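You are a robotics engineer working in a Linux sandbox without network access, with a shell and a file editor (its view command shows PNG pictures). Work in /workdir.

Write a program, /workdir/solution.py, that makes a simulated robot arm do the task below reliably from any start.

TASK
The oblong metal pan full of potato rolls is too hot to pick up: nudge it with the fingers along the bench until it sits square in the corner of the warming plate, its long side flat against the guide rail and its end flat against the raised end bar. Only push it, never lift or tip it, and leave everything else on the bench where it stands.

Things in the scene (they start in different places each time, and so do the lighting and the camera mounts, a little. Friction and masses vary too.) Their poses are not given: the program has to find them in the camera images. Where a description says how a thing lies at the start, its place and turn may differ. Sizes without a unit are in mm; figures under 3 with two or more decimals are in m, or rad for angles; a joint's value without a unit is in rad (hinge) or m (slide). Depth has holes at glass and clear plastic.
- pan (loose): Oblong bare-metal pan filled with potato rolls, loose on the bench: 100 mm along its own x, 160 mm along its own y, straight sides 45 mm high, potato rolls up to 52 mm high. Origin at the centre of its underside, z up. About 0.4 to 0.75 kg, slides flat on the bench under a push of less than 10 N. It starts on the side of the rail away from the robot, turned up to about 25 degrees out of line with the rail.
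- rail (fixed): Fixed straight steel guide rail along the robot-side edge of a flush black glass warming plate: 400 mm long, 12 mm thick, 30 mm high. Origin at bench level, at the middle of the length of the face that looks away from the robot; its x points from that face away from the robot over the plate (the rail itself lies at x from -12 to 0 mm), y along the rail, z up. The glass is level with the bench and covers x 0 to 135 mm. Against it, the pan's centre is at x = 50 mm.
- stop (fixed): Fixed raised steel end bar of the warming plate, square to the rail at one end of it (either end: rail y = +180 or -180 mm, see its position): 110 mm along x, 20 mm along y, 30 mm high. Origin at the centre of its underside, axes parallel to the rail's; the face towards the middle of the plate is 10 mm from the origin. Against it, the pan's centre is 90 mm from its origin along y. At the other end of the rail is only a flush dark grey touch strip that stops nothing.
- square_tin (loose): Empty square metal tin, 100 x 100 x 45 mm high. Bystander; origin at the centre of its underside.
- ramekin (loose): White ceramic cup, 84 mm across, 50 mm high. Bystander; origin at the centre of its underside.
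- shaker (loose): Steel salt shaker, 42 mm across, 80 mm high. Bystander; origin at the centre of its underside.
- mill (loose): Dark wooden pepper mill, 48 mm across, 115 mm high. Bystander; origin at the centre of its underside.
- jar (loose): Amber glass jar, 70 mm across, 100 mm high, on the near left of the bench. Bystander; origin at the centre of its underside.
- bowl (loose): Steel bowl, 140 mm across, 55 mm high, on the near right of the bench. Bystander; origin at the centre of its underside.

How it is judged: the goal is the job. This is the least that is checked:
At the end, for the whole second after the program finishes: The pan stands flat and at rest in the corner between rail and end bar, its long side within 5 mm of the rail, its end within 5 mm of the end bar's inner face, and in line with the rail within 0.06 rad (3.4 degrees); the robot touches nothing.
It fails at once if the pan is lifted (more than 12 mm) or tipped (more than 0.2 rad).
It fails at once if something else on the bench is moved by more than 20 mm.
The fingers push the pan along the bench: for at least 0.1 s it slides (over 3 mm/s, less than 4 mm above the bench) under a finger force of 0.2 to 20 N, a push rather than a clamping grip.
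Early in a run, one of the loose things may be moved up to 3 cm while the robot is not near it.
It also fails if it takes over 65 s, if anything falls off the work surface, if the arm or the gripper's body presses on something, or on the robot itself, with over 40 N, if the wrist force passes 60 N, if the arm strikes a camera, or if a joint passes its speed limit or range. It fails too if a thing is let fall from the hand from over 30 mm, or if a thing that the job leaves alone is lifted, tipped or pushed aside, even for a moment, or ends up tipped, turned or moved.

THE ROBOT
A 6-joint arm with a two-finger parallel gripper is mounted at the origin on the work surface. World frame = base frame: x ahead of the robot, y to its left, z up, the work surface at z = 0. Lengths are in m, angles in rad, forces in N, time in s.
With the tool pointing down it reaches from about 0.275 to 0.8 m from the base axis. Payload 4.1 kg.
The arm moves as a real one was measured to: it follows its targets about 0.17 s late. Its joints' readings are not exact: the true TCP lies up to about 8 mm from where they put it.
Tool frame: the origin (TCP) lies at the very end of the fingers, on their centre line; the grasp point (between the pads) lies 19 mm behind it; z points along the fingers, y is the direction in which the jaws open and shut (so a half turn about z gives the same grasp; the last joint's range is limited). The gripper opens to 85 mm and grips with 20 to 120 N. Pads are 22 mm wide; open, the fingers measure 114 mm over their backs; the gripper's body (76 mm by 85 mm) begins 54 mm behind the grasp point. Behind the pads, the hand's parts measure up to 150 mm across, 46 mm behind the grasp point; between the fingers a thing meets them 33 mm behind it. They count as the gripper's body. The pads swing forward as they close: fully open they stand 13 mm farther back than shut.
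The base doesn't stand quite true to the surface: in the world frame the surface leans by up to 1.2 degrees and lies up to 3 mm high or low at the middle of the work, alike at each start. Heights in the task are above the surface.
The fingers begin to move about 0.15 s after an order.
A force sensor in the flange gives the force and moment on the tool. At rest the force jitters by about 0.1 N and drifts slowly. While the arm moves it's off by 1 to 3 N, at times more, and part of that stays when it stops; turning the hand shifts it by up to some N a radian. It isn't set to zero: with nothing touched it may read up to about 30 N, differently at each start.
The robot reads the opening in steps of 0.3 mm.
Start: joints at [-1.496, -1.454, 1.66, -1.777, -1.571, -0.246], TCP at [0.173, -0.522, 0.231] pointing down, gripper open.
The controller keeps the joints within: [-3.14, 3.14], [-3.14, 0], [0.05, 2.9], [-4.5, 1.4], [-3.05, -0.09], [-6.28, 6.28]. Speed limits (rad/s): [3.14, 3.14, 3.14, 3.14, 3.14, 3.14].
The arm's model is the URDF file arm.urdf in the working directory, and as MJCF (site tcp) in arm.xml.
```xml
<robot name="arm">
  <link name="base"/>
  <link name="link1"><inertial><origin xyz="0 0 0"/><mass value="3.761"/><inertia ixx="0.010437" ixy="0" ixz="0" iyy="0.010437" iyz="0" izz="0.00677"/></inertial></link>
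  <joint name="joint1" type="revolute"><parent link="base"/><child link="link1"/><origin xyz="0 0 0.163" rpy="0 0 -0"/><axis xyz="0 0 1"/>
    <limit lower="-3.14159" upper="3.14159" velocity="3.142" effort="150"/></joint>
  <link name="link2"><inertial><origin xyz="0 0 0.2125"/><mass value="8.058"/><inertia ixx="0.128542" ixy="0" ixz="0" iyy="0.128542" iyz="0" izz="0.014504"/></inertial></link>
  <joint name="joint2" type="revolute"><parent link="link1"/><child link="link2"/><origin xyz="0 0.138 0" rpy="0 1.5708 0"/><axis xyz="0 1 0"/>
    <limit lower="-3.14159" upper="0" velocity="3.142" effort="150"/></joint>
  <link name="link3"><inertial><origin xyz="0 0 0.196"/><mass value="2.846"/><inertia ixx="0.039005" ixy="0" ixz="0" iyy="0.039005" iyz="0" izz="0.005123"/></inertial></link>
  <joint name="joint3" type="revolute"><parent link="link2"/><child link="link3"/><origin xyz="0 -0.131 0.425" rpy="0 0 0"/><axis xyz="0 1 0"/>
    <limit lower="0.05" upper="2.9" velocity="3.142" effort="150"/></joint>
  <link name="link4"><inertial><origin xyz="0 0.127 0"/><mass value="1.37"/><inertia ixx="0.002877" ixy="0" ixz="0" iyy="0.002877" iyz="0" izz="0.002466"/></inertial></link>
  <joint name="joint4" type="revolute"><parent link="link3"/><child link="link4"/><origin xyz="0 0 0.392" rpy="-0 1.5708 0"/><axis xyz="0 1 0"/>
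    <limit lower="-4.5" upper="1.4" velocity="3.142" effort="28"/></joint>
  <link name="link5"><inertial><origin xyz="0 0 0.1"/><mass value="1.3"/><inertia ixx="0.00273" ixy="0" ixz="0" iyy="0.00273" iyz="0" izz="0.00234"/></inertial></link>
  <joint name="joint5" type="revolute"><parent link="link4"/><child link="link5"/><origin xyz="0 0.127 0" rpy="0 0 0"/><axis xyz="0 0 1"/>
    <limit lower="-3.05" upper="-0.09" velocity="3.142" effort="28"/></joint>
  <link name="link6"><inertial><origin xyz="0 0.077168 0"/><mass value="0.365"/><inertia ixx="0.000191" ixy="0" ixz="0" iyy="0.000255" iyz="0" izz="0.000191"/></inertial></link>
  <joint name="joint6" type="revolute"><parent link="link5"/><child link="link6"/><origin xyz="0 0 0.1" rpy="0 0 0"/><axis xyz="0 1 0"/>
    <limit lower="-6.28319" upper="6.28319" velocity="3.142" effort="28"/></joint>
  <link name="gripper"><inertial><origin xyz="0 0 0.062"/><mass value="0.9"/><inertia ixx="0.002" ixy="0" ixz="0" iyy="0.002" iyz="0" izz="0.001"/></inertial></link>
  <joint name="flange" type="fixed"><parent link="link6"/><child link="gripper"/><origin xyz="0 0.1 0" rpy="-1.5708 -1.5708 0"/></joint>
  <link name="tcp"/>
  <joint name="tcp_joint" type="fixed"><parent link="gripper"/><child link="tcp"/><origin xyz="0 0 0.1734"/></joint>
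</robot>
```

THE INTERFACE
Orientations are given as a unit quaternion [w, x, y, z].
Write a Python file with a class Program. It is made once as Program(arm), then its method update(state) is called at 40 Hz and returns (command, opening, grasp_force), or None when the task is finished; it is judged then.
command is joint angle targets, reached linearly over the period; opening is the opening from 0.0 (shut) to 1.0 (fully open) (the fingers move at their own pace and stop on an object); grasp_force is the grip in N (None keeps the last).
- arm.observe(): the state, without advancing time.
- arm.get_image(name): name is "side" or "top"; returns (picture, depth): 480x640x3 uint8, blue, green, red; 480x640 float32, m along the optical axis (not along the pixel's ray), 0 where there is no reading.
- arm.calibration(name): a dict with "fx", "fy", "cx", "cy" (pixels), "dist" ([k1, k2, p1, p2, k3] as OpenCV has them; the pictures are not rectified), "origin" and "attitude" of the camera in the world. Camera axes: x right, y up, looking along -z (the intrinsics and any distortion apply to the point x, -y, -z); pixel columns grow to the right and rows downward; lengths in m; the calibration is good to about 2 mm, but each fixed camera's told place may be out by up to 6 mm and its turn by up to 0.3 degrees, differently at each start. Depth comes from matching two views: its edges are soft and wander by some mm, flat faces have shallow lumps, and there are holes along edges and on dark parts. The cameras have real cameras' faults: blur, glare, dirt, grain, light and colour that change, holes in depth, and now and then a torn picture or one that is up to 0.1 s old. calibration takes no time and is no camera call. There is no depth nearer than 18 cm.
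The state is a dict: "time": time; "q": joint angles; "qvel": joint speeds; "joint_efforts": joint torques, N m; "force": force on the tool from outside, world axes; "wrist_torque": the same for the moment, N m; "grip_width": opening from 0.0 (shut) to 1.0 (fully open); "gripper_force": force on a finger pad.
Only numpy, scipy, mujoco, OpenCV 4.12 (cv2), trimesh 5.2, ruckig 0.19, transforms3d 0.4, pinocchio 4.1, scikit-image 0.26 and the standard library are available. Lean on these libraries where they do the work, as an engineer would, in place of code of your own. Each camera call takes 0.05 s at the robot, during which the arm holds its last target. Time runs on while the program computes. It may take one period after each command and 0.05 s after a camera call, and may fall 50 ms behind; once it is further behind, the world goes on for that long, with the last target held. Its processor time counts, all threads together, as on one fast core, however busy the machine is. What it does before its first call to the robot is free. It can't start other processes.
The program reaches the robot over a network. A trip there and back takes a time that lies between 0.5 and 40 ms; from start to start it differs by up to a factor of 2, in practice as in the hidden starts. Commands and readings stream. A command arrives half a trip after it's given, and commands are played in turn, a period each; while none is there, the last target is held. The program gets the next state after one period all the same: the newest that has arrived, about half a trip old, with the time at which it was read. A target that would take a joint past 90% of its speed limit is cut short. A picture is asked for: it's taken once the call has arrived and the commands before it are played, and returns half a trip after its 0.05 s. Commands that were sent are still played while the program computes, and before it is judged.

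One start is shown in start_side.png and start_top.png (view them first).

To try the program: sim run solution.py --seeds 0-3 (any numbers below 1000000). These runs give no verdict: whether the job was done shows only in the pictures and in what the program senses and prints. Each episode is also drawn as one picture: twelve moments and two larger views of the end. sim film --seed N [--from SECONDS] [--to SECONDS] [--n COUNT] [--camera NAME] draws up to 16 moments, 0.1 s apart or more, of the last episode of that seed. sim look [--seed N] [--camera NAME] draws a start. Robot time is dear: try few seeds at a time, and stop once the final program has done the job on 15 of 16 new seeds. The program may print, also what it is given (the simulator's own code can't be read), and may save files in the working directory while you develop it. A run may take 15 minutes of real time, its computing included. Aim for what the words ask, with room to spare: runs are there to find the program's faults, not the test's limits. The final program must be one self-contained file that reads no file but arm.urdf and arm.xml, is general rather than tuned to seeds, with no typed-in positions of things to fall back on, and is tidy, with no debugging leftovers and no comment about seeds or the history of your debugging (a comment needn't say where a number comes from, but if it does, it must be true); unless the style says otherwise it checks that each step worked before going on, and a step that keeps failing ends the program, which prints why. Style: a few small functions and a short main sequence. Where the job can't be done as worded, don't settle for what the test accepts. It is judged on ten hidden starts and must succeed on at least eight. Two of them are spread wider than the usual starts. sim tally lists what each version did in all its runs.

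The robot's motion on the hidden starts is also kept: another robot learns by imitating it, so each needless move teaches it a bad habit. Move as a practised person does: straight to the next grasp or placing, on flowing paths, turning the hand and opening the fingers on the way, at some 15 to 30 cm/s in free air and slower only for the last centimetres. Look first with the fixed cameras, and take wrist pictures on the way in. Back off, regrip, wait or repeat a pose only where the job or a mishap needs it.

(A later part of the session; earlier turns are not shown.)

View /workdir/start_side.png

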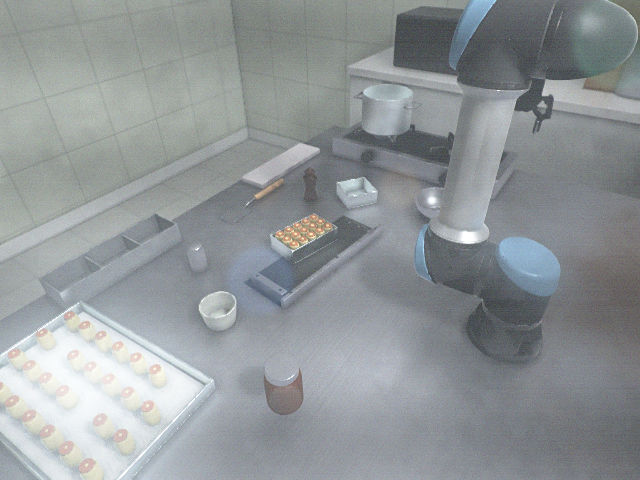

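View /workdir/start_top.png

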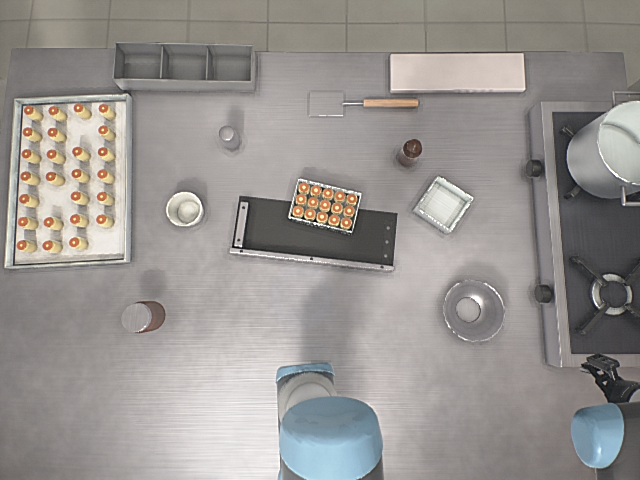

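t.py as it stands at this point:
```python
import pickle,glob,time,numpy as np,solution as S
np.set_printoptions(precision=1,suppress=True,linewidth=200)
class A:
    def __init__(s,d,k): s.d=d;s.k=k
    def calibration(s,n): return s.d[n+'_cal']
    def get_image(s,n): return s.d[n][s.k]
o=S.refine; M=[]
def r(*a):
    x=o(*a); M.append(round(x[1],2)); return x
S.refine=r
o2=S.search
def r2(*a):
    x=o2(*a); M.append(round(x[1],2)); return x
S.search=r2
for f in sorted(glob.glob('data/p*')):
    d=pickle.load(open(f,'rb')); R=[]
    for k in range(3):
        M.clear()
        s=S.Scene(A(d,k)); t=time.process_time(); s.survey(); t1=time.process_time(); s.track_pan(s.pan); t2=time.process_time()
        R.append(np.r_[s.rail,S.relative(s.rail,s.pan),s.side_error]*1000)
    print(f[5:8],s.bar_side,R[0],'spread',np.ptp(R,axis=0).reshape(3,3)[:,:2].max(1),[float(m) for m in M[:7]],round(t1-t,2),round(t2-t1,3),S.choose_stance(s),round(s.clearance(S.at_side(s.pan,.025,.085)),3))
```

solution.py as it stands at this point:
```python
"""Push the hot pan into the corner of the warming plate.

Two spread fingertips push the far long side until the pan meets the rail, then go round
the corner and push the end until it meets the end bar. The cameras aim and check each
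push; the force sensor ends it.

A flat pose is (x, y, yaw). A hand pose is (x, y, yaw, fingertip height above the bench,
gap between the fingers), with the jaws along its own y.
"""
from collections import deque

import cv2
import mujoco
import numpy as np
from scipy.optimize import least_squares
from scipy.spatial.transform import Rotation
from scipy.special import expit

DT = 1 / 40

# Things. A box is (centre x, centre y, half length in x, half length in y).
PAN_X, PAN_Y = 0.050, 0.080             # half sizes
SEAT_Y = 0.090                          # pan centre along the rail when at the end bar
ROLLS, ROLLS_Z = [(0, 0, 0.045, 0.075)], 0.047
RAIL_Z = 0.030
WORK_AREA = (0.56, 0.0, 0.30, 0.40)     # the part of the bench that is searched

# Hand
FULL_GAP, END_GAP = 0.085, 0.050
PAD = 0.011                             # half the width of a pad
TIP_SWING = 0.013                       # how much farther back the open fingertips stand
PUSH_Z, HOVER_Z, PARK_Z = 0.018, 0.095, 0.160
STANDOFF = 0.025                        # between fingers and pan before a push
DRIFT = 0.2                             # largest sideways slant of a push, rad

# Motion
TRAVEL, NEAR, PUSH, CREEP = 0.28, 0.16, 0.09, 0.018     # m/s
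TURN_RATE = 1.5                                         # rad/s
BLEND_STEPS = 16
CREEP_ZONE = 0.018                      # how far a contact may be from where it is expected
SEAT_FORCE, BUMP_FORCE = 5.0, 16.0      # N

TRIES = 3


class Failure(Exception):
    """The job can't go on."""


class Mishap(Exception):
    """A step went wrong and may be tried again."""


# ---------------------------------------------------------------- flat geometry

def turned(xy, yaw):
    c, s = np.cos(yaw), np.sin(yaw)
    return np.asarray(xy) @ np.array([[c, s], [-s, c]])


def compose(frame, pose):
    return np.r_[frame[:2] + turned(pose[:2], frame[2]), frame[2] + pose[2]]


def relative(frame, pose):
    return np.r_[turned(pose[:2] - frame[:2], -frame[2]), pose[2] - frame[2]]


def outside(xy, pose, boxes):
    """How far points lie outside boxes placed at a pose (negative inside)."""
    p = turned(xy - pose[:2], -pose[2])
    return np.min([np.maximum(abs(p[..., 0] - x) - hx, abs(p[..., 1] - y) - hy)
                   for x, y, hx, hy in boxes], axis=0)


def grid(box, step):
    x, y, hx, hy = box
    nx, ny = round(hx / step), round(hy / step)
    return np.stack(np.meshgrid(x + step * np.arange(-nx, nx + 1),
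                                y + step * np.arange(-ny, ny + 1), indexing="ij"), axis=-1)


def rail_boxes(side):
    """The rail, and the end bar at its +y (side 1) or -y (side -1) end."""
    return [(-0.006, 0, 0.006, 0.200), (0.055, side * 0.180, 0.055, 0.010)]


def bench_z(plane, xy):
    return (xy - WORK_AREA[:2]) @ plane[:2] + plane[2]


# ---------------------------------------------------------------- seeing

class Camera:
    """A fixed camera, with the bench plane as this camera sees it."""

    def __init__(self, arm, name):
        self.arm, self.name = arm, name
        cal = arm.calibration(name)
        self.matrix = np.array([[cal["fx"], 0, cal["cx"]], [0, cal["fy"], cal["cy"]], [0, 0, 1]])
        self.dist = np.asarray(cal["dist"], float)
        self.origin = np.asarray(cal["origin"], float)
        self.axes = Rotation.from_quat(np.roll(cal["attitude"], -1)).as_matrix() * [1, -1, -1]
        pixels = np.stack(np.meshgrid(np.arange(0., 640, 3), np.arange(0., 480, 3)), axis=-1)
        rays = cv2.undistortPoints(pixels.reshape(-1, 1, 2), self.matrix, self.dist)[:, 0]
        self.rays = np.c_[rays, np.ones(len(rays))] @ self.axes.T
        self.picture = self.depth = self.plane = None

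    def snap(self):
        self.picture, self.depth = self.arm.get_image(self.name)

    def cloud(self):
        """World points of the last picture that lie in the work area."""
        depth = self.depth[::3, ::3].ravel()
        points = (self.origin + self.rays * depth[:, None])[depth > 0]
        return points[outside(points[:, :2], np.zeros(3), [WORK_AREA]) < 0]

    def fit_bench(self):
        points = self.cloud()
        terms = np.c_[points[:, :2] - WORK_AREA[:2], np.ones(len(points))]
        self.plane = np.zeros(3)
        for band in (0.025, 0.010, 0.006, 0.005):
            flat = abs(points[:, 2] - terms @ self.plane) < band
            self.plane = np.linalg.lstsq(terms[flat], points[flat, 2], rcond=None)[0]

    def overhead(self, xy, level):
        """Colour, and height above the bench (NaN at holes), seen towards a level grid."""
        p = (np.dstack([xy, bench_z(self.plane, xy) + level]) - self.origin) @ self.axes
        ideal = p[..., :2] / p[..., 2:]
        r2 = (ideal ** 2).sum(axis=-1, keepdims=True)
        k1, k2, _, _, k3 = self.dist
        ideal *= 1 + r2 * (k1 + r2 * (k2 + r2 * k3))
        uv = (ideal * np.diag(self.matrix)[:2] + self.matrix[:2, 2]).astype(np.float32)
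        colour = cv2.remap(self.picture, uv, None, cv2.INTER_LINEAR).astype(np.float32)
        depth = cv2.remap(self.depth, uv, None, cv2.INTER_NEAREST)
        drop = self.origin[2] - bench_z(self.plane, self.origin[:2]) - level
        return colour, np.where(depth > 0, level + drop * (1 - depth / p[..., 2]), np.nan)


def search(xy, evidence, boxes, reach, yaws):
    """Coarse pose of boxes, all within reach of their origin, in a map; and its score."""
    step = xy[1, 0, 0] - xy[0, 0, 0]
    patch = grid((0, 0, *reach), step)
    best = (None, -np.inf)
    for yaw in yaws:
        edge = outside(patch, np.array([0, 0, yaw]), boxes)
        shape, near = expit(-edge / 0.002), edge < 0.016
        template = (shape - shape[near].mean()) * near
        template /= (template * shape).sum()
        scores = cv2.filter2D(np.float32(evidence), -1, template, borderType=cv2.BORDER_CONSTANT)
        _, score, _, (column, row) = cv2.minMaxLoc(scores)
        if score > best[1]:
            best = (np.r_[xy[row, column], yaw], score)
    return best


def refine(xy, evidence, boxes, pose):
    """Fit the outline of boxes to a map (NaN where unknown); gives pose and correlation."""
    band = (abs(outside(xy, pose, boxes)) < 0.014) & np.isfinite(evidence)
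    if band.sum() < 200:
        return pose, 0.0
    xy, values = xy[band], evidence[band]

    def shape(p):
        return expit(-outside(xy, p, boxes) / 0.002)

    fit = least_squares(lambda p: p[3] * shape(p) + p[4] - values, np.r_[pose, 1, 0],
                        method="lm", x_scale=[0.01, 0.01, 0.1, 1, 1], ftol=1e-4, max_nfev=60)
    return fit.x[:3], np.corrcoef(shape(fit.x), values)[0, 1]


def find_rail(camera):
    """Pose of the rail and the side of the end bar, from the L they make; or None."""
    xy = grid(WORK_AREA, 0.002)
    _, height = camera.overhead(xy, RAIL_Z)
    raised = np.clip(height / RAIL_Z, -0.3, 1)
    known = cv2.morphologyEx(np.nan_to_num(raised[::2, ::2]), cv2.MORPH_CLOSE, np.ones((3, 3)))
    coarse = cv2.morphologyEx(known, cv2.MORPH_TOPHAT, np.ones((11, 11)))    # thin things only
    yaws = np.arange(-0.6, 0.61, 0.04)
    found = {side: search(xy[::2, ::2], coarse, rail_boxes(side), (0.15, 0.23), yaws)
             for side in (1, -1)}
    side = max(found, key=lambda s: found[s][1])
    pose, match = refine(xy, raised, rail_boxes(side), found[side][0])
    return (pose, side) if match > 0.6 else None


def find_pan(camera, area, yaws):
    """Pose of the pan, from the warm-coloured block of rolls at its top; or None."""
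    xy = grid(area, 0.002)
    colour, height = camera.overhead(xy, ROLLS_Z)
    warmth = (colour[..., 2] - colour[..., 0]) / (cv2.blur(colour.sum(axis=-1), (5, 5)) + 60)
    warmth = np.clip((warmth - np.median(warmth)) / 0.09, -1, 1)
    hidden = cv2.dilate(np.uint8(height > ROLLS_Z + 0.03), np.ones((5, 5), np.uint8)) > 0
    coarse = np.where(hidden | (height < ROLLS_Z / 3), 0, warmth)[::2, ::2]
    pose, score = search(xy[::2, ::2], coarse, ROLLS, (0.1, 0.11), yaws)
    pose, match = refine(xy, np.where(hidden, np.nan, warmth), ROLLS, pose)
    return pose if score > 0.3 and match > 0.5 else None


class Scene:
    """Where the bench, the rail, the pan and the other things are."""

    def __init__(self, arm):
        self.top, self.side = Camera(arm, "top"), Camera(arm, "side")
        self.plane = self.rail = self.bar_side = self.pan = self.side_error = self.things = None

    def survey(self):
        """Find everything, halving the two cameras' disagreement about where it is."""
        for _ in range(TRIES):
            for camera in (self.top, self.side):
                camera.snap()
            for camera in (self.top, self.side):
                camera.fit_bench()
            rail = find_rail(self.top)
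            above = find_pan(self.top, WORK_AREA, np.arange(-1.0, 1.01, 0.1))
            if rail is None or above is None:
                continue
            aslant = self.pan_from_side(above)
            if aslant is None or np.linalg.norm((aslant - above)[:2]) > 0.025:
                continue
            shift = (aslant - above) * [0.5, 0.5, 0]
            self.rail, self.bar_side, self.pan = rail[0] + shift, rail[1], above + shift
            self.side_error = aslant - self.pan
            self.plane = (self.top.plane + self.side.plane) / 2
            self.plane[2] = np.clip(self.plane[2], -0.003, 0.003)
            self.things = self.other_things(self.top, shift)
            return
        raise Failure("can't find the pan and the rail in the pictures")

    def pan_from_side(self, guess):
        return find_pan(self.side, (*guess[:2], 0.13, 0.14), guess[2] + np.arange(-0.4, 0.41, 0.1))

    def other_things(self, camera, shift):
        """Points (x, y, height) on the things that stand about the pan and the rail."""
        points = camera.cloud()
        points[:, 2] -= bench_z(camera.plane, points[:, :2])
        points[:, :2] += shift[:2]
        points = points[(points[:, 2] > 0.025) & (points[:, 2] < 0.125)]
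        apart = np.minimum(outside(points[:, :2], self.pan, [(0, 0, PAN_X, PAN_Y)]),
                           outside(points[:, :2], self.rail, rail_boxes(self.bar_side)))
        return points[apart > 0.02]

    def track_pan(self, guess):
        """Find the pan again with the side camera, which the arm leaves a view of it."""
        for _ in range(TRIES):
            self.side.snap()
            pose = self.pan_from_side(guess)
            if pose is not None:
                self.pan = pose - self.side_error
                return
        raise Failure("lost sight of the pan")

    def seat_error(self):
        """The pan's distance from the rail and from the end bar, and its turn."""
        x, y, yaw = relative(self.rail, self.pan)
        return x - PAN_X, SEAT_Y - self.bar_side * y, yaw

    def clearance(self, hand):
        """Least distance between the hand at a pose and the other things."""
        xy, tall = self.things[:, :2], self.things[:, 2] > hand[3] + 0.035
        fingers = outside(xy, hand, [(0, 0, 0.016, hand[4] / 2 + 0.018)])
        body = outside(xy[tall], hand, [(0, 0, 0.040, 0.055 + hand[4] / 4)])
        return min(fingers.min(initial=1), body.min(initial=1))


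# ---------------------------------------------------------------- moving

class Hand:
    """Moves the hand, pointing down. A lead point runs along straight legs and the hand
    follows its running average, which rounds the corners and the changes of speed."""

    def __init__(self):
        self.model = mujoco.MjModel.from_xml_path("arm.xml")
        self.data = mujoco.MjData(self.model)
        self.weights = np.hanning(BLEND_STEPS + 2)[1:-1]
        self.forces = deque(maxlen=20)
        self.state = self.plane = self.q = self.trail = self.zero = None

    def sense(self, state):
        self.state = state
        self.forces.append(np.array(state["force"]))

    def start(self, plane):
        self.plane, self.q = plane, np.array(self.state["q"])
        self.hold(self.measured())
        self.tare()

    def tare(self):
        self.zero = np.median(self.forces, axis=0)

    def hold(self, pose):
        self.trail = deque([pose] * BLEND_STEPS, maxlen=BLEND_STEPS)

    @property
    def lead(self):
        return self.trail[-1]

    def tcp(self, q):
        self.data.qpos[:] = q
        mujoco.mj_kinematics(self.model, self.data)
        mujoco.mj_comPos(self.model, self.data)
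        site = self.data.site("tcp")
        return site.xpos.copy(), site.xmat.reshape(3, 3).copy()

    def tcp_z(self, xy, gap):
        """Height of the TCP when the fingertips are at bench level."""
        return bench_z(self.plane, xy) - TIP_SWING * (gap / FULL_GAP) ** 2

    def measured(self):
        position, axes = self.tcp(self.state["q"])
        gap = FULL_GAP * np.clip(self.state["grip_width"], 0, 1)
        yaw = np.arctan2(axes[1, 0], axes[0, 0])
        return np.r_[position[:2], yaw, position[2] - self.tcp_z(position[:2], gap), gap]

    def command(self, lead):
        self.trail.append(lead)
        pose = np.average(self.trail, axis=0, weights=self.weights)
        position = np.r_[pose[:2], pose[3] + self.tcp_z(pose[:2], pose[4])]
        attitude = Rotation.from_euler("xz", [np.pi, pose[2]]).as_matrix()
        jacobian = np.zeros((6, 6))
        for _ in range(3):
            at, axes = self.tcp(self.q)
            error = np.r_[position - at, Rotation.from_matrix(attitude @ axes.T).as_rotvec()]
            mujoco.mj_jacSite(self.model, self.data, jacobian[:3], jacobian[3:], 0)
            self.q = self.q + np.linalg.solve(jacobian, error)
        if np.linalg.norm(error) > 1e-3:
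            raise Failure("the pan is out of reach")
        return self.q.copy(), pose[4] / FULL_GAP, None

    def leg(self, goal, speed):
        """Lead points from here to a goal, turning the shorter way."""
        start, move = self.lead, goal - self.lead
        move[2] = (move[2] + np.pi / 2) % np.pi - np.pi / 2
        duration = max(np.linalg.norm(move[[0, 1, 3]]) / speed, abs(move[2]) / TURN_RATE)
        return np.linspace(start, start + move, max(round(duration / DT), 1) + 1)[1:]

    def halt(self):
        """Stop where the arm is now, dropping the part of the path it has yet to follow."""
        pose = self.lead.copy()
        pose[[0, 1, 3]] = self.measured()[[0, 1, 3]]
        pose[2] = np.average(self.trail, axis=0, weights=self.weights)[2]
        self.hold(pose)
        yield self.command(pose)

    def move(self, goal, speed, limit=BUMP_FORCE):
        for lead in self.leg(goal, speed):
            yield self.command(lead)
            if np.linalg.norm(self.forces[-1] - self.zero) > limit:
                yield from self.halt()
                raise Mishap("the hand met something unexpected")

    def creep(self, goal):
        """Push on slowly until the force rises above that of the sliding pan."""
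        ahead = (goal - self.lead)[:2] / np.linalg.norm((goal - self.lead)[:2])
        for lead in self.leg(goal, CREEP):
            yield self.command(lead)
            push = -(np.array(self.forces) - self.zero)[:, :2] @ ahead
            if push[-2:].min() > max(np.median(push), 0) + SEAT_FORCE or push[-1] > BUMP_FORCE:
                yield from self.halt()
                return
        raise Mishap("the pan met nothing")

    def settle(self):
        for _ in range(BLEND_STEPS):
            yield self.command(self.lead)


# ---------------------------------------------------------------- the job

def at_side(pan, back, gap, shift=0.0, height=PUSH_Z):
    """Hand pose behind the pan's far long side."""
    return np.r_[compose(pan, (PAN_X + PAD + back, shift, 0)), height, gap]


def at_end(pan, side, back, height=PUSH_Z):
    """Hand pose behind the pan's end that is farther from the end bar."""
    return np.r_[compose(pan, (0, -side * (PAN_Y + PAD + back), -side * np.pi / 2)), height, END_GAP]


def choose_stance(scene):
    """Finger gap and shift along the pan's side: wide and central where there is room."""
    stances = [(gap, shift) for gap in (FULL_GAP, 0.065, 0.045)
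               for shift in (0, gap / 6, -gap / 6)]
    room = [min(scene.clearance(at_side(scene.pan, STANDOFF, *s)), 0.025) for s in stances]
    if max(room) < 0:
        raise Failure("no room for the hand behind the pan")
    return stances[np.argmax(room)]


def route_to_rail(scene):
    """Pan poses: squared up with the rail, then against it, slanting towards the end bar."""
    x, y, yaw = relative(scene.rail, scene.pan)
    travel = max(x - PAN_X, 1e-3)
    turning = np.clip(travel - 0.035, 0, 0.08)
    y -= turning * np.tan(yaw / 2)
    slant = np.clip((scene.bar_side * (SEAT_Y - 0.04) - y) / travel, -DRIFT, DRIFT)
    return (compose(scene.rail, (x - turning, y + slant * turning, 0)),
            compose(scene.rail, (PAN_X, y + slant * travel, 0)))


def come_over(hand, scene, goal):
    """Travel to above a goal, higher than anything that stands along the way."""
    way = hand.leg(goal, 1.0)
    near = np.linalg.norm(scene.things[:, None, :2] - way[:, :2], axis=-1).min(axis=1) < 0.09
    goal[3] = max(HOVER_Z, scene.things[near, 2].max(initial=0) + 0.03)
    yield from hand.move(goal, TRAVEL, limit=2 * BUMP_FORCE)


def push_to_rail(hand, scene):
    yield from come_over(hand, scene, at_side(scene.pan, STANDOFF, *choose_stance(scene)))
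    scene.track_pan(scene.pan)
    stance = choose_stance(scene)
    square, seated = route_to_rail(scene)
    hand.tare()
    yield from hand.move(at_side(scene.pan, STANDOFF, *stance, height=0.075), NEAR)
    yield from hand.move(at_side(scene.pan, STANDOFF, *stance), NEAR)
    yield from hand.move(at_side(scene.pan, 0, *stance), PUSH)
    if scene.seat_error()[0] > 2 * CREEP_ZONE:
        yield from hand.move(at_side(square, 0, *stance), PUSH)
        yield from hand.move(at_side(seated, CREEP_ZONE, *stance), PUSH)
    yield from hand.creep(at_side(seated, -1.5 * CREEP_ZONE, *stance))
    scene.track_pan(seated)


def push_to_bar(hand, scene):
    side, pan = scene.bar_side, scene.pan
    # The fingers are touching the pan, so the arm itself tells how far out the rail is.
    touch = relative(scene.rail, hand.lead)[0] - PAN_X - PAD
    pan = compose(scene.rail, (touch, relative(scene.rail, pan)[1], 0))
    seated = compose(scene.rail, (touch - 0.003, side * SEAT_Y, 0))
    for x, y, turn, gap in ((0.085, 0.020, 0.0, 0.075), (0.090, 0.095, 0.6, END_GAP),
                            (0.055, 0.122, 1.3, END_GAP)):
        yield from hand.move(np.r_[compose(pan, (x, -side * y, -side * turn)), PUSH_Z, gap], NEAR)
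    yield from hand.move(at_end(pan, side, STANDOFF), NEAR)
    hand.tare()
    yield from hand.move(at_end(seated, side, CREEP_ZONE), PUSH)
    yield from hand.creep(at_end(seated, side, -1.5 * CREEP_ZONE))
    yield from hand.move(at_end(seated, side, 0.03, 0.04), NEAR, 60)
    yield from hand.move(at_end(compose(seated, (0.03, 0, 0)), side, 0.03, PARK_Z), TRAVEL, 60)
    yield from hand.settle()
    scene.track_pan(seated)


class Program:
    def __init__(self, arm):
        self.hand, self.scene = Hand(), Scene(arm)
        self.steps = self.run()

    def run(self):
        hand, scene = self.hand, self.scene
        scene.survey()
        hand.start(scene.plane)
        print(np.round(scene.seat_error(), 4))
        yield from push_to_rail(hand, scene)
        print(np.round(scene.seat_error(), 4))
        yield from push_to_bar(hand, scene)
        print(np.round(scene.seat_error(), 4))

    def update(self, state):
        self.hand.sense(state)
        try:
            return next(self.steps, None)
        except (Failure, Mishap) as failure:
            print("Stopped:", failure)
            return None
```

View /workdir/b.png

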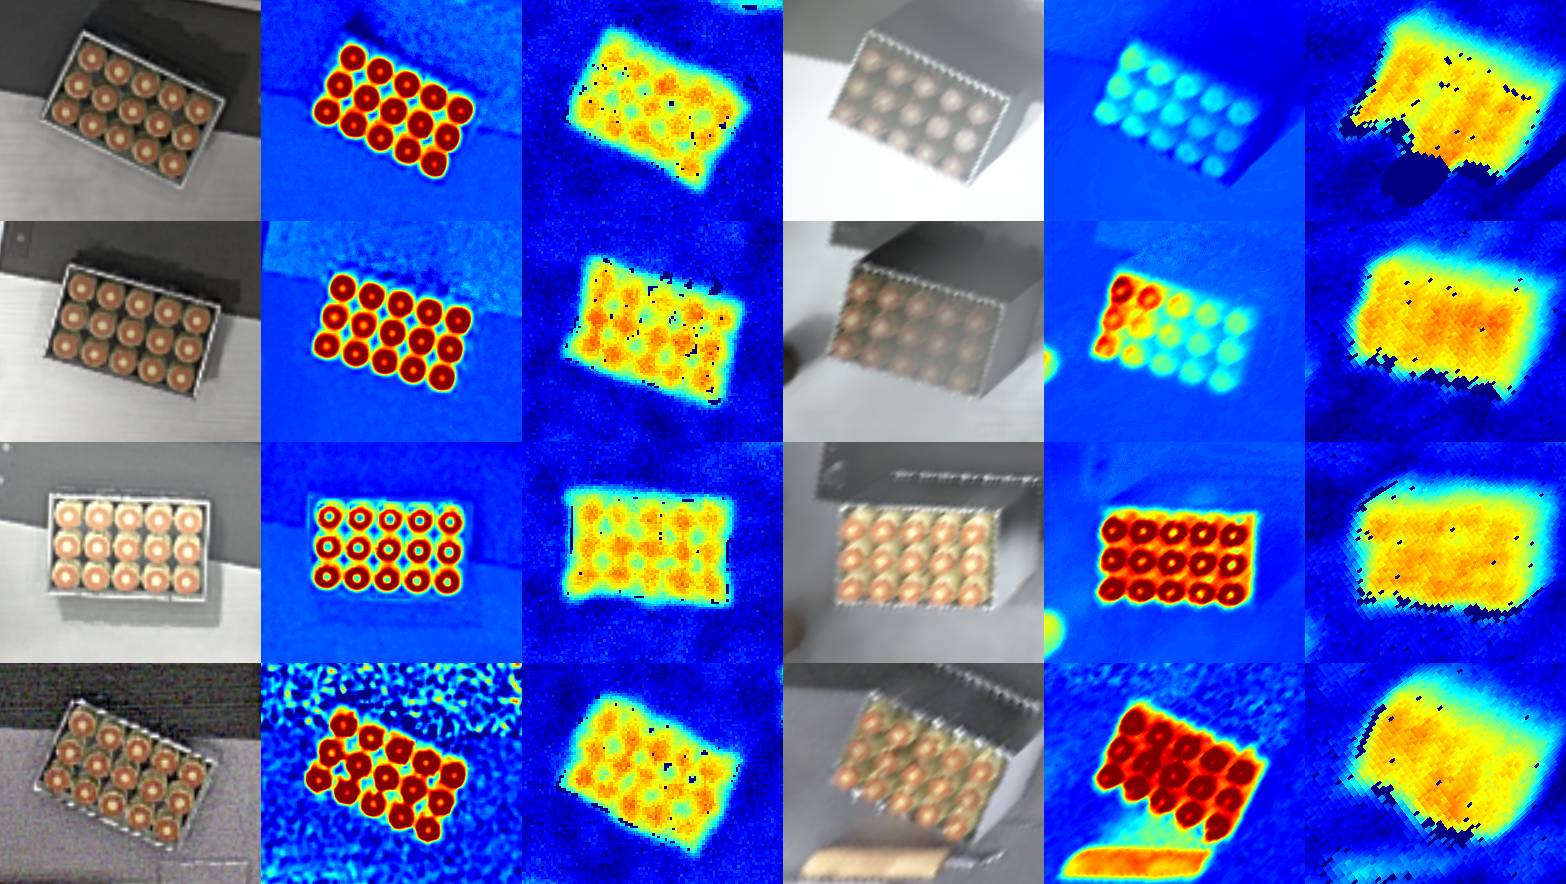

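```bash
cd /workdir; python3 - <<'E'
s=open('solution.py').read()
def rep(a,b):
    global s
    assert s.count(a)==1,a
    s=s.replace(a,b)
def between(a,b,new):
    global s
    i=s.index(a); j=s.index(b,i) if b else len(s)
    s=s[:i]+new+s[j:]
between("# Things. A box","class Failure",'''# Things. A box is (centre x, centre y, half length in x, half length in y).
PAN_X, PAN_Y = 0.050, 0.080             # half sizes
PAN = [(0, 0, PAN_X, PAN_Y)]
SEAT_Y = 0.090                          # pan centre along the rail when at the end bar
ROLLS = [(0, 0, 0.047, 0.077)]
ROLL_PITCH, ROLL_RADIUS = 0.030, 0.011  # of the brown tops, three by five
ROLLS_Z, RAIL_Z = 0.050, 0.030
WORK_AREA = (0.56, 0.0, 0.30, 0.40)     # the part of the bench that is searched

# Hand
FULL_GAP, END_GAP = 0.085, 0.050
PAD = 0.013                             # from the hand's axis to the edge that pushes
TIP_SWING = 0.013                       # how much farther back the open fingertips stand
PUSH_Z, CLEAR_Z, HOVER_Z, PARK_Z = 0.018, 0.075, 0.120, 0.165
STANDOFF = 0.025                        # between fingers and pan before a push
ROOM = 0.040                            # wanted between the hand and other things

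# Motion
TRAVEL, NEAR, PUSH, CREEP = 0.28, 0.17, 0.10, 0.018     # m/s
TURN_RATE = 1.6                                         # rad/s
BLEND_STEPS = 16
CREEP_ZONE = 0.017                      # how far a contact may be from where it is expected
SEAT_FORCE, BUMP_FORCE = 5.0, 14.0      # N, rises above the recent force

# Checks: distance from the rail, distance from the end bar, turn
AT_RAIL = (0.006, np.inf, 0.05)
IN_CORNER = (0.004, 0.0045, 0.04)
TRIES = 3


''')
rep('''def bench_z(''','''def outside_roll_tops(xy, pose):
    p = turned(xy - pose[:2], -pose[2])
    nearest = ROLL_PITCH * np.clip(np.round(p / ROLL_PITCH), (-1, -2), (1, 2))
    return np.linalg.norm(p - nearest, axis=-1) - ROLL_RADIUS


def bench_z(''')
between("def refine(","def find_rail",'''def refine(xy, evidence, distance, pose):
    """Fit an outline, given as distance(xy, pose), to a map that is NaN where unknown.
    Returns the pose and the correlation."""
    band = (abs(distance(xy, pose)) < 0.014) & np.isfinite(evidence)
    if band.sum() < 200:
        return pose, 0.0
    xy, values = xy[band], evidence[band]

    def shape(p):
        return expit(-distance(xy, p) / 0.002)

    fit = least_squares(lambda p: p[3] * shape(p) + p[4] - values,
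                        np.r_[pose, 2 * values.std(), values.mean() - values.std()],
                        method="lm", ftol=1e-4, max_nfev=60)
    return fit.x[:3], np.corrcoef(shape(fit.x), values)[0, 1]


''')
rep("refine(xy, raised, rail_boxes(side), found[side][0])","refine(xy, raised, partial(outside, boxes=rail_boxes(side)), found[side][0])")
rep("from collections import deque\n","from collections import deque\nfrom functools import partial\n")
between("def find_pan(","class Scene",'''def find_pan(camera, area, yaws):
    """Pose of the pan, or None: roughly as a raised warm-coloured block, then finely by
    the pattern of the rolls unless glare has washed that out."""
    xy = grid(area, 0.002)
    colour, height = camera.overhead(xy, ROLLS_Z)
    blue, green, red = cv2.split(colour)
    warmth = (red - blue) / (cv2.blur(blue + green + red, (5, 5)) + 60)
    warmth = np.clip((warmth - np.median(warmth)) / 0.09, 0, 1)
    raised = np.where(np.isnan(height), warmth, expit((height - 0.7 * ROLLS_Z) / 0.004))
    block = (warmth + raised) / 2
    hidden = cv2.dilate(np.uint8(height > ROLLS_Z + 0.03), np.ones((5, 5), np.uint8)) > 0
    pose, score = search(xy[::2, ::2], (block * ~hidden)[::2, ::2], ROLLS, (0.1, 0.11), yaws)
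    pose, match = refine(xy, np.where(hidden, np.nan, block), partial(outside, boxes=ROLLS), pose)
    if score < 0.25 or match < 0.5:
        return None
    brown = cv2.GaussianBlur(red - green, None, 1) - cv2.GaussianBlur(red - green, None, 6)
    brown[hidden | (outside(xy, pose, ROLLS) > 0)] = np.nan
    fine, match = refine(xy, brown, outside_roll_tops, pose)
    return fine if match > 0.4 and np.linalg.norm((fine - pose)[:2]) < 0.012 else pose


''')
rep("[(0, 0, PAN_X, PAN_Y)]),\n","PAN),\n")
rep("points[:, 2] < 0.125","points[:, 2] < 0.15")
rep('''"""Find the pan again with the side camera, which the arm leaves a view of it."""''','''"""Find the pan again with the side camera; the arm hides it from the top one."""''')
between("    def clearance(","# ---------------------------------------------------------------- moving",'''    def pan_within(self, limits):
        return np.all(np.abs(self.seat_error()) < limits)

    def room(self, hand):
        """Least distance between the hand at a pose and the other things."""
        xy, tall = self.things[:, :2], self.things[:, 2] > hand[3] + 0.030
        fingers = outside(xy, hand, [(0, 0, 0.016, hand[4] / 2 + 0.018)])
        body = outside(xy[tall], hand, [(0, 0, 0.022, 0.075), (0, 0, 0.040, 0.045)])
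        return min(fingers.min(initial=1), body.min(initial=1))


''')
rep("self.q = self.trail = self.zero = None","self.q = self.trail = None")
rep('''        self.tare()

    def tare(self):
        self.zero = np.median(self.forces, axis=0)
''','')
between("    def halt(","    def settle",'''    def force_rise(self):
        """The last two forces less the recent level, which wanders as the hand turns."""
        return np.array(self.forces)[-2:] - np.median(self.forces, axis=0)

    def halt(self):
        """Drop the path that the arm has yet to follow, and ease off what it has met."""
        pose = np.average(self.trail, axis=0, weights=self.weights)
        behind = (self.measured() - pose) * [1, 1, 0, 1, 0]
        pose += behind * (1 + 0.001 / max(np.linalg.norm(behind), 0.001))
        self.hold(pose)
        yield self.command(pose)

    def move(self, goal, speed, guarded=True):
        for lead in self.leg(goal, speed):
            yield self.command(lead)
            if guarded and np.linalg.norm(self.force_rise()[-1]) > BUMP_FORCE:
                yield from self.halt()
                raise Mishap("the hand met something unexpected")

    def creep(self, goal):
        """Push on slowly until the force rises above that of the sliding pan."""
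        ahead = (goal - self.lead)[:2] / np.linalg.norm((goal - self.lead)[:2])
        sliding = np.median(self.forces, axis=0)
        for lead in self.leg(goal, CREEP):
            yield self.command(lead)
            if (min(-self.force_rise()[:, :2] @ ahead) > SEAT_FORCE
                    or np.linalg.norm(self.forces[-1] - sliding) > BUMP_FORCE):
                yield from self.halt()
                return
        raise Mishap("the pan met nothing where it should have")

''')
between("def at_side(",None,'''def at_side(pan, back, shift=0.0, height=PUSH_Z):
    """Hand pose behind the pan's far long side."""
    return np.r_[compose(pan, (PAN_X + PAD + back, shift, 0)), height, FULL_GAP]


def at_end(pan, side, back, height=PUSH_Z):
    """Hand pose behind the end of the pan that faces away from the end bar."""
    pose = compose(pan, (0, -side * (PAN_Y + PAD + back), -side * np.pi / 2))
    return np.r_[pose, height, END_GAP]


def choose_stance(scene):
    """Standoff from the pan's side and shift along it that keep clear of other things."""
    stances = [(back, shift) for back in (STANDOFF, 0.018) for shift in (0, 0.012, -0.012)]
    room = [min(scene.room(at_side(scene.pan, *stance)), ROOM) for stance in stances]
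    if max(room) < 0:
        raise Failure("no room for the hand behind the pan")
    return stances[np.argmax(room)]


def route_to_rail(scene):
    """Two pan poses: squared up with the rail, then against it. As far as the pan can be
    steered, the route slants to arrive 40 mm short of the end bar."""
    side, (x, y, yaw) = scene.bar_side, relative(scene.rail, scene.pan)
    poses = []
    for goal_x in (x - np.clip(x - PAN_X - 0.035, 0, 0.08), PAN_X):
        travel = max(x - goal_x, 0)
        y -= travel * np.tan(yaw / 2)
        y += side * np.clip(SEAT_Y - 0.04 - side * y, -0.4 * travel, 0.2 * travel)
        x, yaw = goal_x, 0
        poses.append(compose(scene.rail, (x, y, yaw)))
    return poses


def come_over(hand, scene, goal):
    """Travel to just above a goal, higher than anything that stands along the way."""
    way = hand.leg(goal, 1.0)
    near = np.linalg.norm(scene.things[:, None, :2] - way[:, :2], axis=-1).min(axis=1) < 0.10
    height = max(HOVER_Z, scene.things[near, 2].max(initial=0) + 0.03)
    yield from hand.move(np.r_[goal[:3], height, goal[4]], TRAVEL)
    yield from hand.move(np.r_[goal[:3], CLEAR_Z, goal[4]], NEAR)


def push_to_rail(hand, scene):
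    yield from come_over(hand, scene, at_side(scene.pan, *choose_stance(scene)))
    scene.track_pan(scene.pan)
    back, shift = choose_stance(scene)
    square, seated = route_to_rail(scene)
    yield from hand.move(at_side(scene.pan, back, shift, CLEAR_Z), NEAR)
    yield from hand.move(at_side(scene.pan, back, shift), NEAR)
    if scene.seat_error()[0] > 2 * CREEP_ZONE:
        yield from hand.move(at_side(scene.pan, 0, shift), PUSH)
        yield from hand.move(at_side(square, 0, shift), PUSH)
    yield from hand.move(at_side(seated, CREEP_ZONE, shift), PUSH)
    yield from hand.creep(at_side(seated, -1.5 * CREEP_ZONE, shift))
    scene.track_pan(seated)
    if not scene.pan_within(AT_RAIL):
        raise Mishap("the pan stopped short of the rail")


def go_round(hand, scene, pan):
    """From the pan's side to its end: round the corner, or over it if there is no room."""
    side = scene.bar_side
    way = [np.r_[compose(pan, (x, -side * y, -side * turn)), PUSH_Z, gap] for x, y, turn, gap in
           ((0.085, 0.020, 0.0, 0.075), (0.090, 0.095, 0.6, END_GAP), (0.055, 0.122, 1.3, END_GAP))]
    if min(map(scene.room, way)) < ROOM / 2:
        way = [at_side(pan, STANDOFF), at_side(pan, STANDOFF, height=HOVER_Z),
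               at_end(pan, side, STANDOFF, HOVER_Z)]
    yield from hand.move(way[0], NEAR, guarded=False)
    for pose in way[1:] + [at_end(pan, side, STANDOFF)]:
        yield from hand.move(pose, NEAR)


def push_to_bar(hand, scene):
    """Slide the pan along the rail, bearing slightly into it. The hand starts at the
    pan's side, so its own position tells how far out the pan is."""
    side = scene.bar_side
    x = relative(scene.rail, hand.lead)[0] - PAN_X - PAD
    pan = compose(scene.rail, (x, relative(scene.rail, scene.pan)[1], 0))
    seated = compose(scene.rail, (x - 0.004, side * SEAT_Y, 0))
    yield from go_round(hand, scene, pan)
    yield from hand.move(at_end(seated, side, CREEP_ZONE), PUSH)
    yield from hand.creep(at_end(seated, side, -1.5 * CREEP_ZONE))
    scene.pan = seated


def withdraw(hand, scene):
    """Back away from the pan and rise out of the side camera's view of it."""
    away = hand.lead[:2] - scene.pan[:2]
    pose = hand.lead + np.r_[0.02 * away / np.linalg.norm(away), 0, 0.015, 0]
    yield from hand.move(pose, NEAR, guarded=False)
    yield from hand.move(np.r_[pose[:3], max(pose[3], PARK_Z), pose[4]], TRAVEL, guarded=False)
    yield from hand.settle()


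def seat_pan(hand, scene):
    scene.survey()
    hand.start(scene.plane)
    for _ in range(TRIES):
        try:
            yield from push_to_rail(hand, scene)
            yield from push_to_bar(hand, scene)
        except Mishap as mishap:
            print("Mishap:", mishap)
        yield from withdraw(hand, scene)
        scene.track_pan(scene.pan)
        print("Pan seen {:.1f} mm from the rail, {:.1f} mm from the end bar, turned {:.3f} rad."
              .format(*np.multiply(scene.seat_error(), (1000, 1000, 1))))
        if scene.pan_within(IN_CORNER):
            print("Done: the pan is in the corner.")
            return
    raise Failure(f"the pan is not in the corner after {TRIES} tries")


class Program:
    def __init__(self, arm):
        self.hand, self.scene = Hand(), Scene(arm)
        self.steps = seat_pan(self.hand, self.scene)

    def update(self, state):
        self.hand.sense(state)
        try:
            return next(self.steps, None)
        except Failure as failure:
            print("Stopped:", failure)
            return None
''')
open('solution.py','w').write(s)
E
sed -i 's/s.clearance(S.at_side(s.pan,.025,.085))/s.room(S.at_side(s.pan,.025))/; s/M\[:7\]/M[2:9]/' t.py; sed -i 's/s.hand.zero/np.median(s.hand.forces,axis=0)/' tail.py; OMP_NUM_THREADS=1 python3 t.py
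```

```text
p0_ -1 [ 463.8   38.1   33.1  144.9   23.1 -182.4    2.     1.9    0.6] spread [0.8 1.4 0.1] [0.86, 0.79, 0.86, 0.88, 0.89, 0.94, 0.85] 0.2 0.019 (0.025, 0) 0.129
p10 1 [ 470.4   -2.1  121.4  158.2   46.7 -167.    -2.8    2.1    6.2] spread [0.7 0.7 0.1] [0.87, 0.82, 0.89, 0.81, 0.86, 0.95, 0.85] 0.2 0.019 (0.025, 0) 0.114
p11 -1 [ 463.9  -65.2 -141.5  152.8   32.8 -297.6    1.4    4.7    3.5] spread [1.8 2.  0.2] [0.83, 0.86, 0.9, 0.88, 0.87, 0.94, 0.87] 0.2 0.021 (0.025, 0) 0.112
p12 -1 [502.8  45.5 -99.4 136.   32.2  17.5  -3.3  -2.6   2.9] spread [1.8 2.1 0.2] [0.91, 0.84, 0.88, 0.89, 0.86, 0.93, 0.86] 0.19 0.018 (0.025, 0) 0.112
p13 -1 [ 447.7   47.5 -120.8  127.8   -9.2  -35.1    1.     0.5    5.9] spread [1.7 3.  0.1] [0.91, 0.86, 0.89, 0.87, 0.86, 0.94, 0.85] 0.19 0.019 (0.025, 0) 0.119
p14 1 [ 431.6 -126.2  138.4  151.4   -9.8 -218.1    3.4   -3.6   -1.3] spread [2.8 2.5 0.1] [0.86, 0.86, 0.88, 0.87, 0.88, 0.92, 0.81] 0.19 0.02 (0.025, 0) 0.096
p15 1 [ 423.7   -8.  -174.8  161.   -46.2  -98.5   -4.6    3.2   43.7] spread [5.1 1.3 4.7] [0.85, 0.86, 0.88, 0.89, 0.68, 0.87, 0.81] 0.19 0.022 (0.025, 0) 0.074
p16 -1 [462.3 -42.5 -69.4 150.3  44.3 142.6   3.9   0.2   2.2] spread [0.4 1.5 0.3] [0.88, 0.86, 0.91, 0.87, 0.89, 0.93, 0.87] 0.19 0.019 (0.025, 0) 0.067
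p17 1 [433.8  -9.1 -52.7 164.4  33.8  55.7   2.   -0.7  -0.2] spread [1.2 1.5 0.3] [0.87, 0.88, 0.88, 0.89, 0.86, 0.92, 0.81] 0.19 0.02 (0.025, 0) 0.098
p18 1 [ 486.   -56.  -166.4  158.2   43.6  195.8   -0.3    1.6    3.4] spread [2.1 1.7 0.2] [0.89, 0.86, 0.92, 0.69, 0.88, 0.94, 0.75] 0.19 0.019 (0.025, 0) 0.045
p19 1 [ 487.1   47.6 -179.9  145.8   23.3  -49.3    1.    -1.7   -0.3] spread [1.2 1.4 0.2] [0.88, 0.88, 0.9, 0.89, 0.89, 0.92, 0.87] 0.19 0.019 (0.025, 0) 0.108
p1_ -1 [ 505.9  -27.6 -167.8  149.3   -6.8  394.7    1.     1.4    0.9] spread [0.6 1.4 0.1] [0.88, 0.83, 0.89, 0.88, 0.86, 0.93, 0.83] 0.19 0.021 (0.025, 0) 0.098
p20 1 [501.9 -97.5   4.1 119.5 -47.3 270.5   1.5   3.2   1.1] spread [1.2 1.1 0.2] [0.85, 0.85, 0.92, 0.87, 0.9, 0.95, 0.87] 0.19 0.021 (0.025, 0) 0.084
p21 1 [ 474.7 -102.2 -168.5  124.4   37.7 -230.7   -4.7   -3.    -3.9] spread [1.3 0.8 0.3] [0.9, 0.84, 0.88, 0.86, 0.81, 0.88, 0.79] 0.2 0.023 (0.025, 0) 0.112
p22 1 [437.6  -6.1  58.  132.1 -28.4 -65.2   1.6  -0.4   1. ] spread [1.1 1.1 0.1] [0.89, 0.85, 0.87, 0.89, 0.86, 0.93, 0.84] 0.19 0.018 (0.025, 0) 0.081
p23 -1 [ 425.9   64.  -166.4  139.1  -19.    40.    -2.1    3.7    9.3] spread [1.2 1.2 0.1] [0.85, 0.77, 0.9, 0.88, 0.87, 0.91, 0.87] 0.19 0.019 (0.025, 0) 0.105
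p24 -1 [ 499.2  -81.1   -0.2  117.6   30.2 -381.7   -0.5   -0.4    1.1] spread [1.5 3.  0.4] [0.85, 0.88, 0.91, 0.89, 0.89, 0.92, 0.87] 0.2 0.02 (0.025, 0) 0.096
p25 -1 [480.3 -50.2 -49.5 154.6 -36.4  81.8   2.4  -0.9  -9.5] spread [2.3 3.7 0.4] [0.86, 0.88, 0.9, 0.89, 0.88, 0.92, 0.85] 0.2 0.017 (0.025, 0) 0.106
p26 -1 [ 467.6 -103.3  -69.4  159.9  -20.4  213.4   -5.1    2.8   -2.8] spread [0.7 1.  0.2] [0.86, 0.83, 0.87, 0.84, 0.87, 0.92, 0.86] 0.2 0.02 (0.025, 0) 0.11
p27 1 [422.8 -87.4  84.6 140.8 -30.6  40.1   3.8  -0.2   8.8] spread [0.7 1.4 0.5] [0.86, 0.85, 0.9, 0.88, 0.86, 0.94, 0.75] 0.2 0.02 (0.025, 0) 0.097
p28 -1 [451.2 -59.9 -95.  159.2  14.4 292.7  -4.3   4.7  -6.7] spread [1.4 1.3 0.2] [0.88, 0.85, 0.91, 0.89, 0.87, 0.92, 0.88] 0.19 0.021 (0.025, 0) 0.088
p29 -1 [ 477.9  -23.  -180.2  119.3   45.5 -273.8   -4.4    6.5   22.1] spread [1.1 0.7 1.3] [0.86, 0.83, 0.87, 0.9, 0.47, 0.85, 0.88] 0.2 0.022 (0.025, 0) 0.109
p2_ -1 [ 461.7  -70.4 -200.7  115.8   21.6  308.7   -0.1    0.1    3.1] spread [1.9 0.8 0.1] [0.88, 0.86, 0.91, 0.88, 0.86, 0.94, 0.86] 0.2 0.02 (0.025, 0) 0.076
p30 1 [458.4  26.5  37.8 133.3   0.7  93.8   8.    1.5   1.6] spread [0.5 0.4 0.2] [0.87, 0.85, 0.87, 0.89, 0.89, 0.94, 0.87] 0.19 0.02 (0.025, 0) 0.103
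p31 -1 [ 508.2  -69.    -5.9  125.6  -11.9 -187.4   -2.5   -2.7    5.2] spread [0.6 1.1 0.1] [0.88, 0.84, 0.86, 0.88, 0.86, 0.93, 0.63] 0.2 0.023 (0.025, 0) 0.086
p3_ -1 [ 451.7    8.6  193.2  154.8  -22.4 -319.7   -0.1   -3.1    0.4] spread [2.3 2.2 0.2] [0.84, 0.86, 0.91, 0.84, 0.86, 0.93, 0.81] 0.2 0.021 (0.025, 0) 0.083
p4_ 1 [489.3  30.7 -99.7 163.6  42.6 -80.5  -0.7   2.4   2.8] spread [1.8 2.  0.1] [0.86, 0.88, 0.9, 0.88, 0.81, 0.91, 0.62] 0.21 0.03 (0.025, 0) 0.079
p5_ -1 [ 518.7  -48.2 -167.1  156.    47.3  390.7   -2.2    2.8    1.8] spread [1.  1.6 0.2] [0.87, 0.85, 0.9, 0.85, 0.8, 0.87, 0.83] 0.19 0.019 (0.025, -0.012) 0.039
p6_ -1 [ 492.8  -37.9 -105.7  137.6   -1.   414.3   -0.7    5.6    1.6] spread [1.6 2.2 0.3] [0.89, 0.87, 0.91, 0.84, 0.88, 0.92, 0.84] 0.19 0.021 (0.025, 0) 0.07
p7_ 1 [ 525.9 -123.6  -45.9  164.2   31.9 -383.    -2.8    5.    -2.1] spread [2.7 2.5 0.2] [0.86, 0.85, 0.9, 0.86, 0.77, 0.85, 0.84] 0.2 0.022 (0.025, 0) 0.113
p8_ 1 [ 450.    53.6  110.7  124.7   32.7 -202.8   -2.8    0.4    0.3] spread [2.  1.4 0.1] [0.9, 0.84, 0.91, 0.88, 0.88, 0.94, 0.87] 0.19 0.018 (0.025, 0) 0.105
p9_ 1 [ 464.7  -37.6 -190.1  131.3  -34.   145.8    5.1    2.2    2.7] spread [1.3 1.2 0.3] [0.84, 0.8, 0.87, 0.72, 0.87, 0.94, 0.7] 0.2 0.03 (0.025, 0) 0.098
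```

```bash
cd /workdir; python3 - <<'E'
s=open('solution.py').read()
def rep(a,b):
    global s
    assert s.count(a)==1,a
    s=s.replace(a,b)
def between(a,b,new):
    global s
    i=s.index(a); j=s.index(b,i) if b else len(s)
    s=s[:i]+new+s[j:]
between("    def overhead(","def search",'''    def project(self, xy, level):
        """Pixels and depths of a grid that lies at a level above the bench."""
        p = (np.dstack([xy, bench_z(self.plane, xy) + level]) - self.origin) @ self.axes
        ideal = p[..., :2] / p[..., 2:]
        r2 = (ideal ** 2).sum(axis=-1, keepdims=True)
        k1, k2, _, _, k3 = self.dist
        ideal *= 1 + r2 * (k1 + r2 * (k2 + r2 * k3))
        return np.float32(ideal * np.diag(self.matrix)[:2] + self.matrix[:2, 2]), p[..., 2]

    def colours(self, xy, level):
        return np.float32(cv2.remap(self.picture, self.project(xy, level)[0], None, cv2.INTER_LINEAR))

    def heights(self, xy, level):
        """Height above the bench of what is seen towards a grid; NaN at holes in depth."""
        pixels, grid_depth = self.project(xy, level)
        depth = cv2.remap(self.depth, pixels, None, cv2.INTER_NEAREST)
        drop = self.origin[2] - bench_z(self.plane, self.origin[:2]) - level
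        return np.where(depth > 0, level + drop * (1 - depth / grid_depth), np.nan)


''')
rep('''    _, height = camera.overhead(xy, RAIL_Z)
    raised = np.clip(height / RAIL_Z, -0.3, 1)''','''    raised = np.clip(camera.heights(xy, RAIL_Z) / RAIL_Z, -0.3, 1)''')
rep('''    colour, height = camera.overhead(xy, ROLLS_Z)
    blue, green, red = cv2.split(colour)
''','''    height = camera.heights(xy, RIM_Z - 0.007)
    blue, green, red = cv2.split(camera.colours(xy, ROLLS_Z))
''')
rep("expit((height - 0.7 * ROLLS_Z) / 0.004)","expit((height - 0.75 * RIM_Z) / 0.004)")
rep("ROLLS_Z, RAIL_Z = 0.050, 0.030","ROLLS_Z, RIM_Z, RAIL_Z = 0.050, 0.045, 0.030")
rep("[:2]) < 0.012 else pose","[:2]) < ROLL_PITCH / 2 else pose")
open('solution.py','w').write(s)
E
cat > t2.py <<'E'
import pickle,glob,time,numpy as np,solution as S
np.set_printoptions(precision=1,suppress=True,linewidth=200)
class A:
    def __init__(s,d,k): s.d=d;s.k=k
    def calibration(s,n): return s.d[n+'_cal']
    def get_image(s,n): return s.d[n][s.k]
o=S.refine; M=[]
def r(*a):
    x=o(*a); M.append(np.r_[(x[0]-a[3])*1000,x[1]*10]); return x
S.refine=r
R=[]
for f in sorted(glob.glob('data/p*')):
    d=pickle.load(open(f,'rb'))
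    for k in range(3):
        M.clear(); s=S.Scene(A(d,k)); s.survey(); R.append(np.r_[M[2],M[4],s.side_error*1000])
        if f[5:8] in('p15','p29'): print(R[-1])
R=np.array(R); print(R.mean(0),R.std(0),R.min(0),R.max(0),sep='\n')
E
python3 t2.py;  cat solution.py tail.py > dev.py; sim run dev.py --seeds 1-6
```

```text
[  0.2  -0.9  13.2   8.9   4.3  -0.3 -18.8   8.2   0.1  -0.6  -3.5]
[  0.8  -0.9   3.6   8.9   2.9  -1.8 -22.9   8.2   0.1  -0.6  -4.1]
[ 1.2 -1.2  3.3  8.9  3.3 -1.3 -9.1  8.2  0.1 -0.7 -4.7]
[  0.2  -0.7  -2.    9.    1.3  -4.5 -14.1   8.7  -0.3   0.1  -4.2]
[ 0.6 -0.2 -0.9  9.   1.6 -1.2  5.1  8.7 -0.2  0.  -5. ]
[ 1.6  0.6  5.5  9.  -1.1  0.2 10.8  8.7 -0.4  0.1 -5.6]
[ 1.  -0.2  0.   8.6  2.6 -2.7 -5.7  8.2  0.1  0.8  1.1]
[ 0.6  0.7  8.2  0.4  0.8  0.8 12.6  0.6  2.9  2.4  4.2]
[ -0.5  -1.7 -29.    6.9  -1.1  -4.5 -32.1   6.2  -5.1  -3.6  -9.6]
[ 2.3  2.  20.6  9.   4.3  0.2 34.5  8.8  8.   5.8 11.1]
seed 1: ran (12.38 s, 0.21 s of it while the program computed)
  peaks (forces smoothed over 0.04 s; joint_speed as a share of its limit): {'wrist_N': 20.21, 'joint_speed': 0.46}
  printed:
    look t=3.32 was [ 154.8  -22.4 -320. ] err [ 104.7   67.8 -321.6]
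    look t=5.98 was [ 154.7  -22.2 -321.6] err [  0.7  60.9 -17. ]
    look t=10.93 was [ 51.1 -90.    0. ] err [  0.3  -0.7 -15.2]
    Pan seen 0.3 mm from the rail, -0.7 mm from the end bar, turned -0.015 rad.
    Done: the pan is in the corner.
    log 45173 side -1
seed 2: ran (12.39 s, 0.23 s of it while the program computed)
  peaks (forces smoothed over 0.04 s; joint_speed as a share of its limit): {'wrist_N': 16.33, 'joint_speed': 0.45}
  printed:
    look t=3.33 was [149.3  -6.8 394.8] err [ 99.3  83.2 393.1]
    look t=6.35 was [149.3  -6.8 393.1] err [ 1.3 51.9  0.1]
    look t=10.95 was [ 46.6 -90.    0. ] err [ 1.6 -0.1  3.1]
    Pan seen 1.6 mm from the rail, -0.1 mm from the end bar, turned 0.003 rad.
    Done: the pan is in the corner.
    log 50608 side -1
seed 3: ran (12.65 s, 0.21 s of it while the program computed)
  peaks (forces smoothed over 0.04 s; joint_speed as a share of its limit): {'wrist_N': 17.04, 'joint_speed': 0.45}
  printed:
    look t=3.42 was [ 144.9   23.1 -182.5] err [  95.   113.2 -181.1]
    look t=6.23 was [ 145.    23.2 -181.1] err [  0.7 101.2  -6.8]
    look t=11.20 was [ 47. -90.   0.] err [ 0.6 -0.8 -1.9]
    Pan seen 0.6 mm from the rail, -0.8 mm from the end bar, turned -0.002 rad.
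    Done: the pan is in the corner.
    log 46374 side -1
seed 4: ran (12.74 s, 0.21 s of it while the program computed)
  peaks (forces smoothed over 0.04 s; joint_speed as a share of its limit): {'wrist_N': 16.96, 'joint_speed': 0.45}
  printed:
    look t=3.42 was [156.   47.3 390.6] err [106.1 137.3 392. ]
    look t=6.07 was [156.1  47.3 392. ] err [ 3.  99.6 -5.3]
    look t=11.31 was [ 55.6 -90.    0. ] err [ 3.  -0.6 -2.4]
    Pan seen 3.0 mm from the rail, -0.6 mm from the end bar, turned -0.002 rad.
    Done: the pan is in the corner.
    log 51867 side -1
seed 5: ran (18.27 s, 0.21 s of it while the program computed)
  peaks (forces smoothed over 0.04 s; joint_speed as a share of its limit): {'wrist_N': 16.84, 'joint_speed': 0.45}
  printed:
    look t=3.51 was [163.6  42.6 -80.3] err [113.5  47.3 -79.5]
    look t=6.30 was [163.5  42.7 -79.5] err [ 1.1 40.4 10. ]
    look t=9.44 was [50.6 90.   0. ] err [  3.2  32.2 -14.6]
    Pan seen 3.2 mm from the rail, 32.2 mm from the end bar, turned -0.015 rad.
    look t=10.76 was [ 53.2  57.8 -14.6] err [  3.1  32.2 -12.8]
    look t=12.43 was [ 53.1  57.8 -12.8] err [ 1.2 32.8 10.7]
    look t=16.82 was [50.6 90.   0. ] err [ 2.3  0.5 -5.4]
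    Pan seen 2.3 mm from the rail, 0.5 mm from the end bar, turned -0.005 rad.
    Done: the pan is in the corner.
    log 48915 side 1
seed 6: ran (11.65 s, 0.21 s of it while the program computed)
  peaks (forces smoothed over 0.04 s; joint_speed as a share of its limit): {'wrist_N': 21.15, 'joint_speed': 0.47}
  printed:
    look t=3.19 was [ 164.2   31.9 -382.9] err [ 114.    57.9 -388. ]
    look t=6.02 was [ 164.    32.1 -388. ] err [ 1.3 37.  -4.5]
    look t=10.19 was [51.4 90.   0. ] err [ 1.6  0.7 -9.1]
    Pan seen 1.6 mm from the rail, 0.7 mm from the end bar, turned -0.009 rad.
    Done: the pan is in the corner.
    log 52611 side 1
seed 1 drawn, picture: /workdir/pics/film_40_1.png
seed 2 drawn, picture: /workdir/pics/film_40_2.png
seed 3 drawn, picture: /workdir/pics/film_40_3.png
seed 4 drawn, picture: /workdir/pics/film_40_4.png
seed 5 drawn, picture: /workdir/pics/film_40_5.png
seed 6 drawn, picture: /workdir/pics/film_40_6.png
6 run
```

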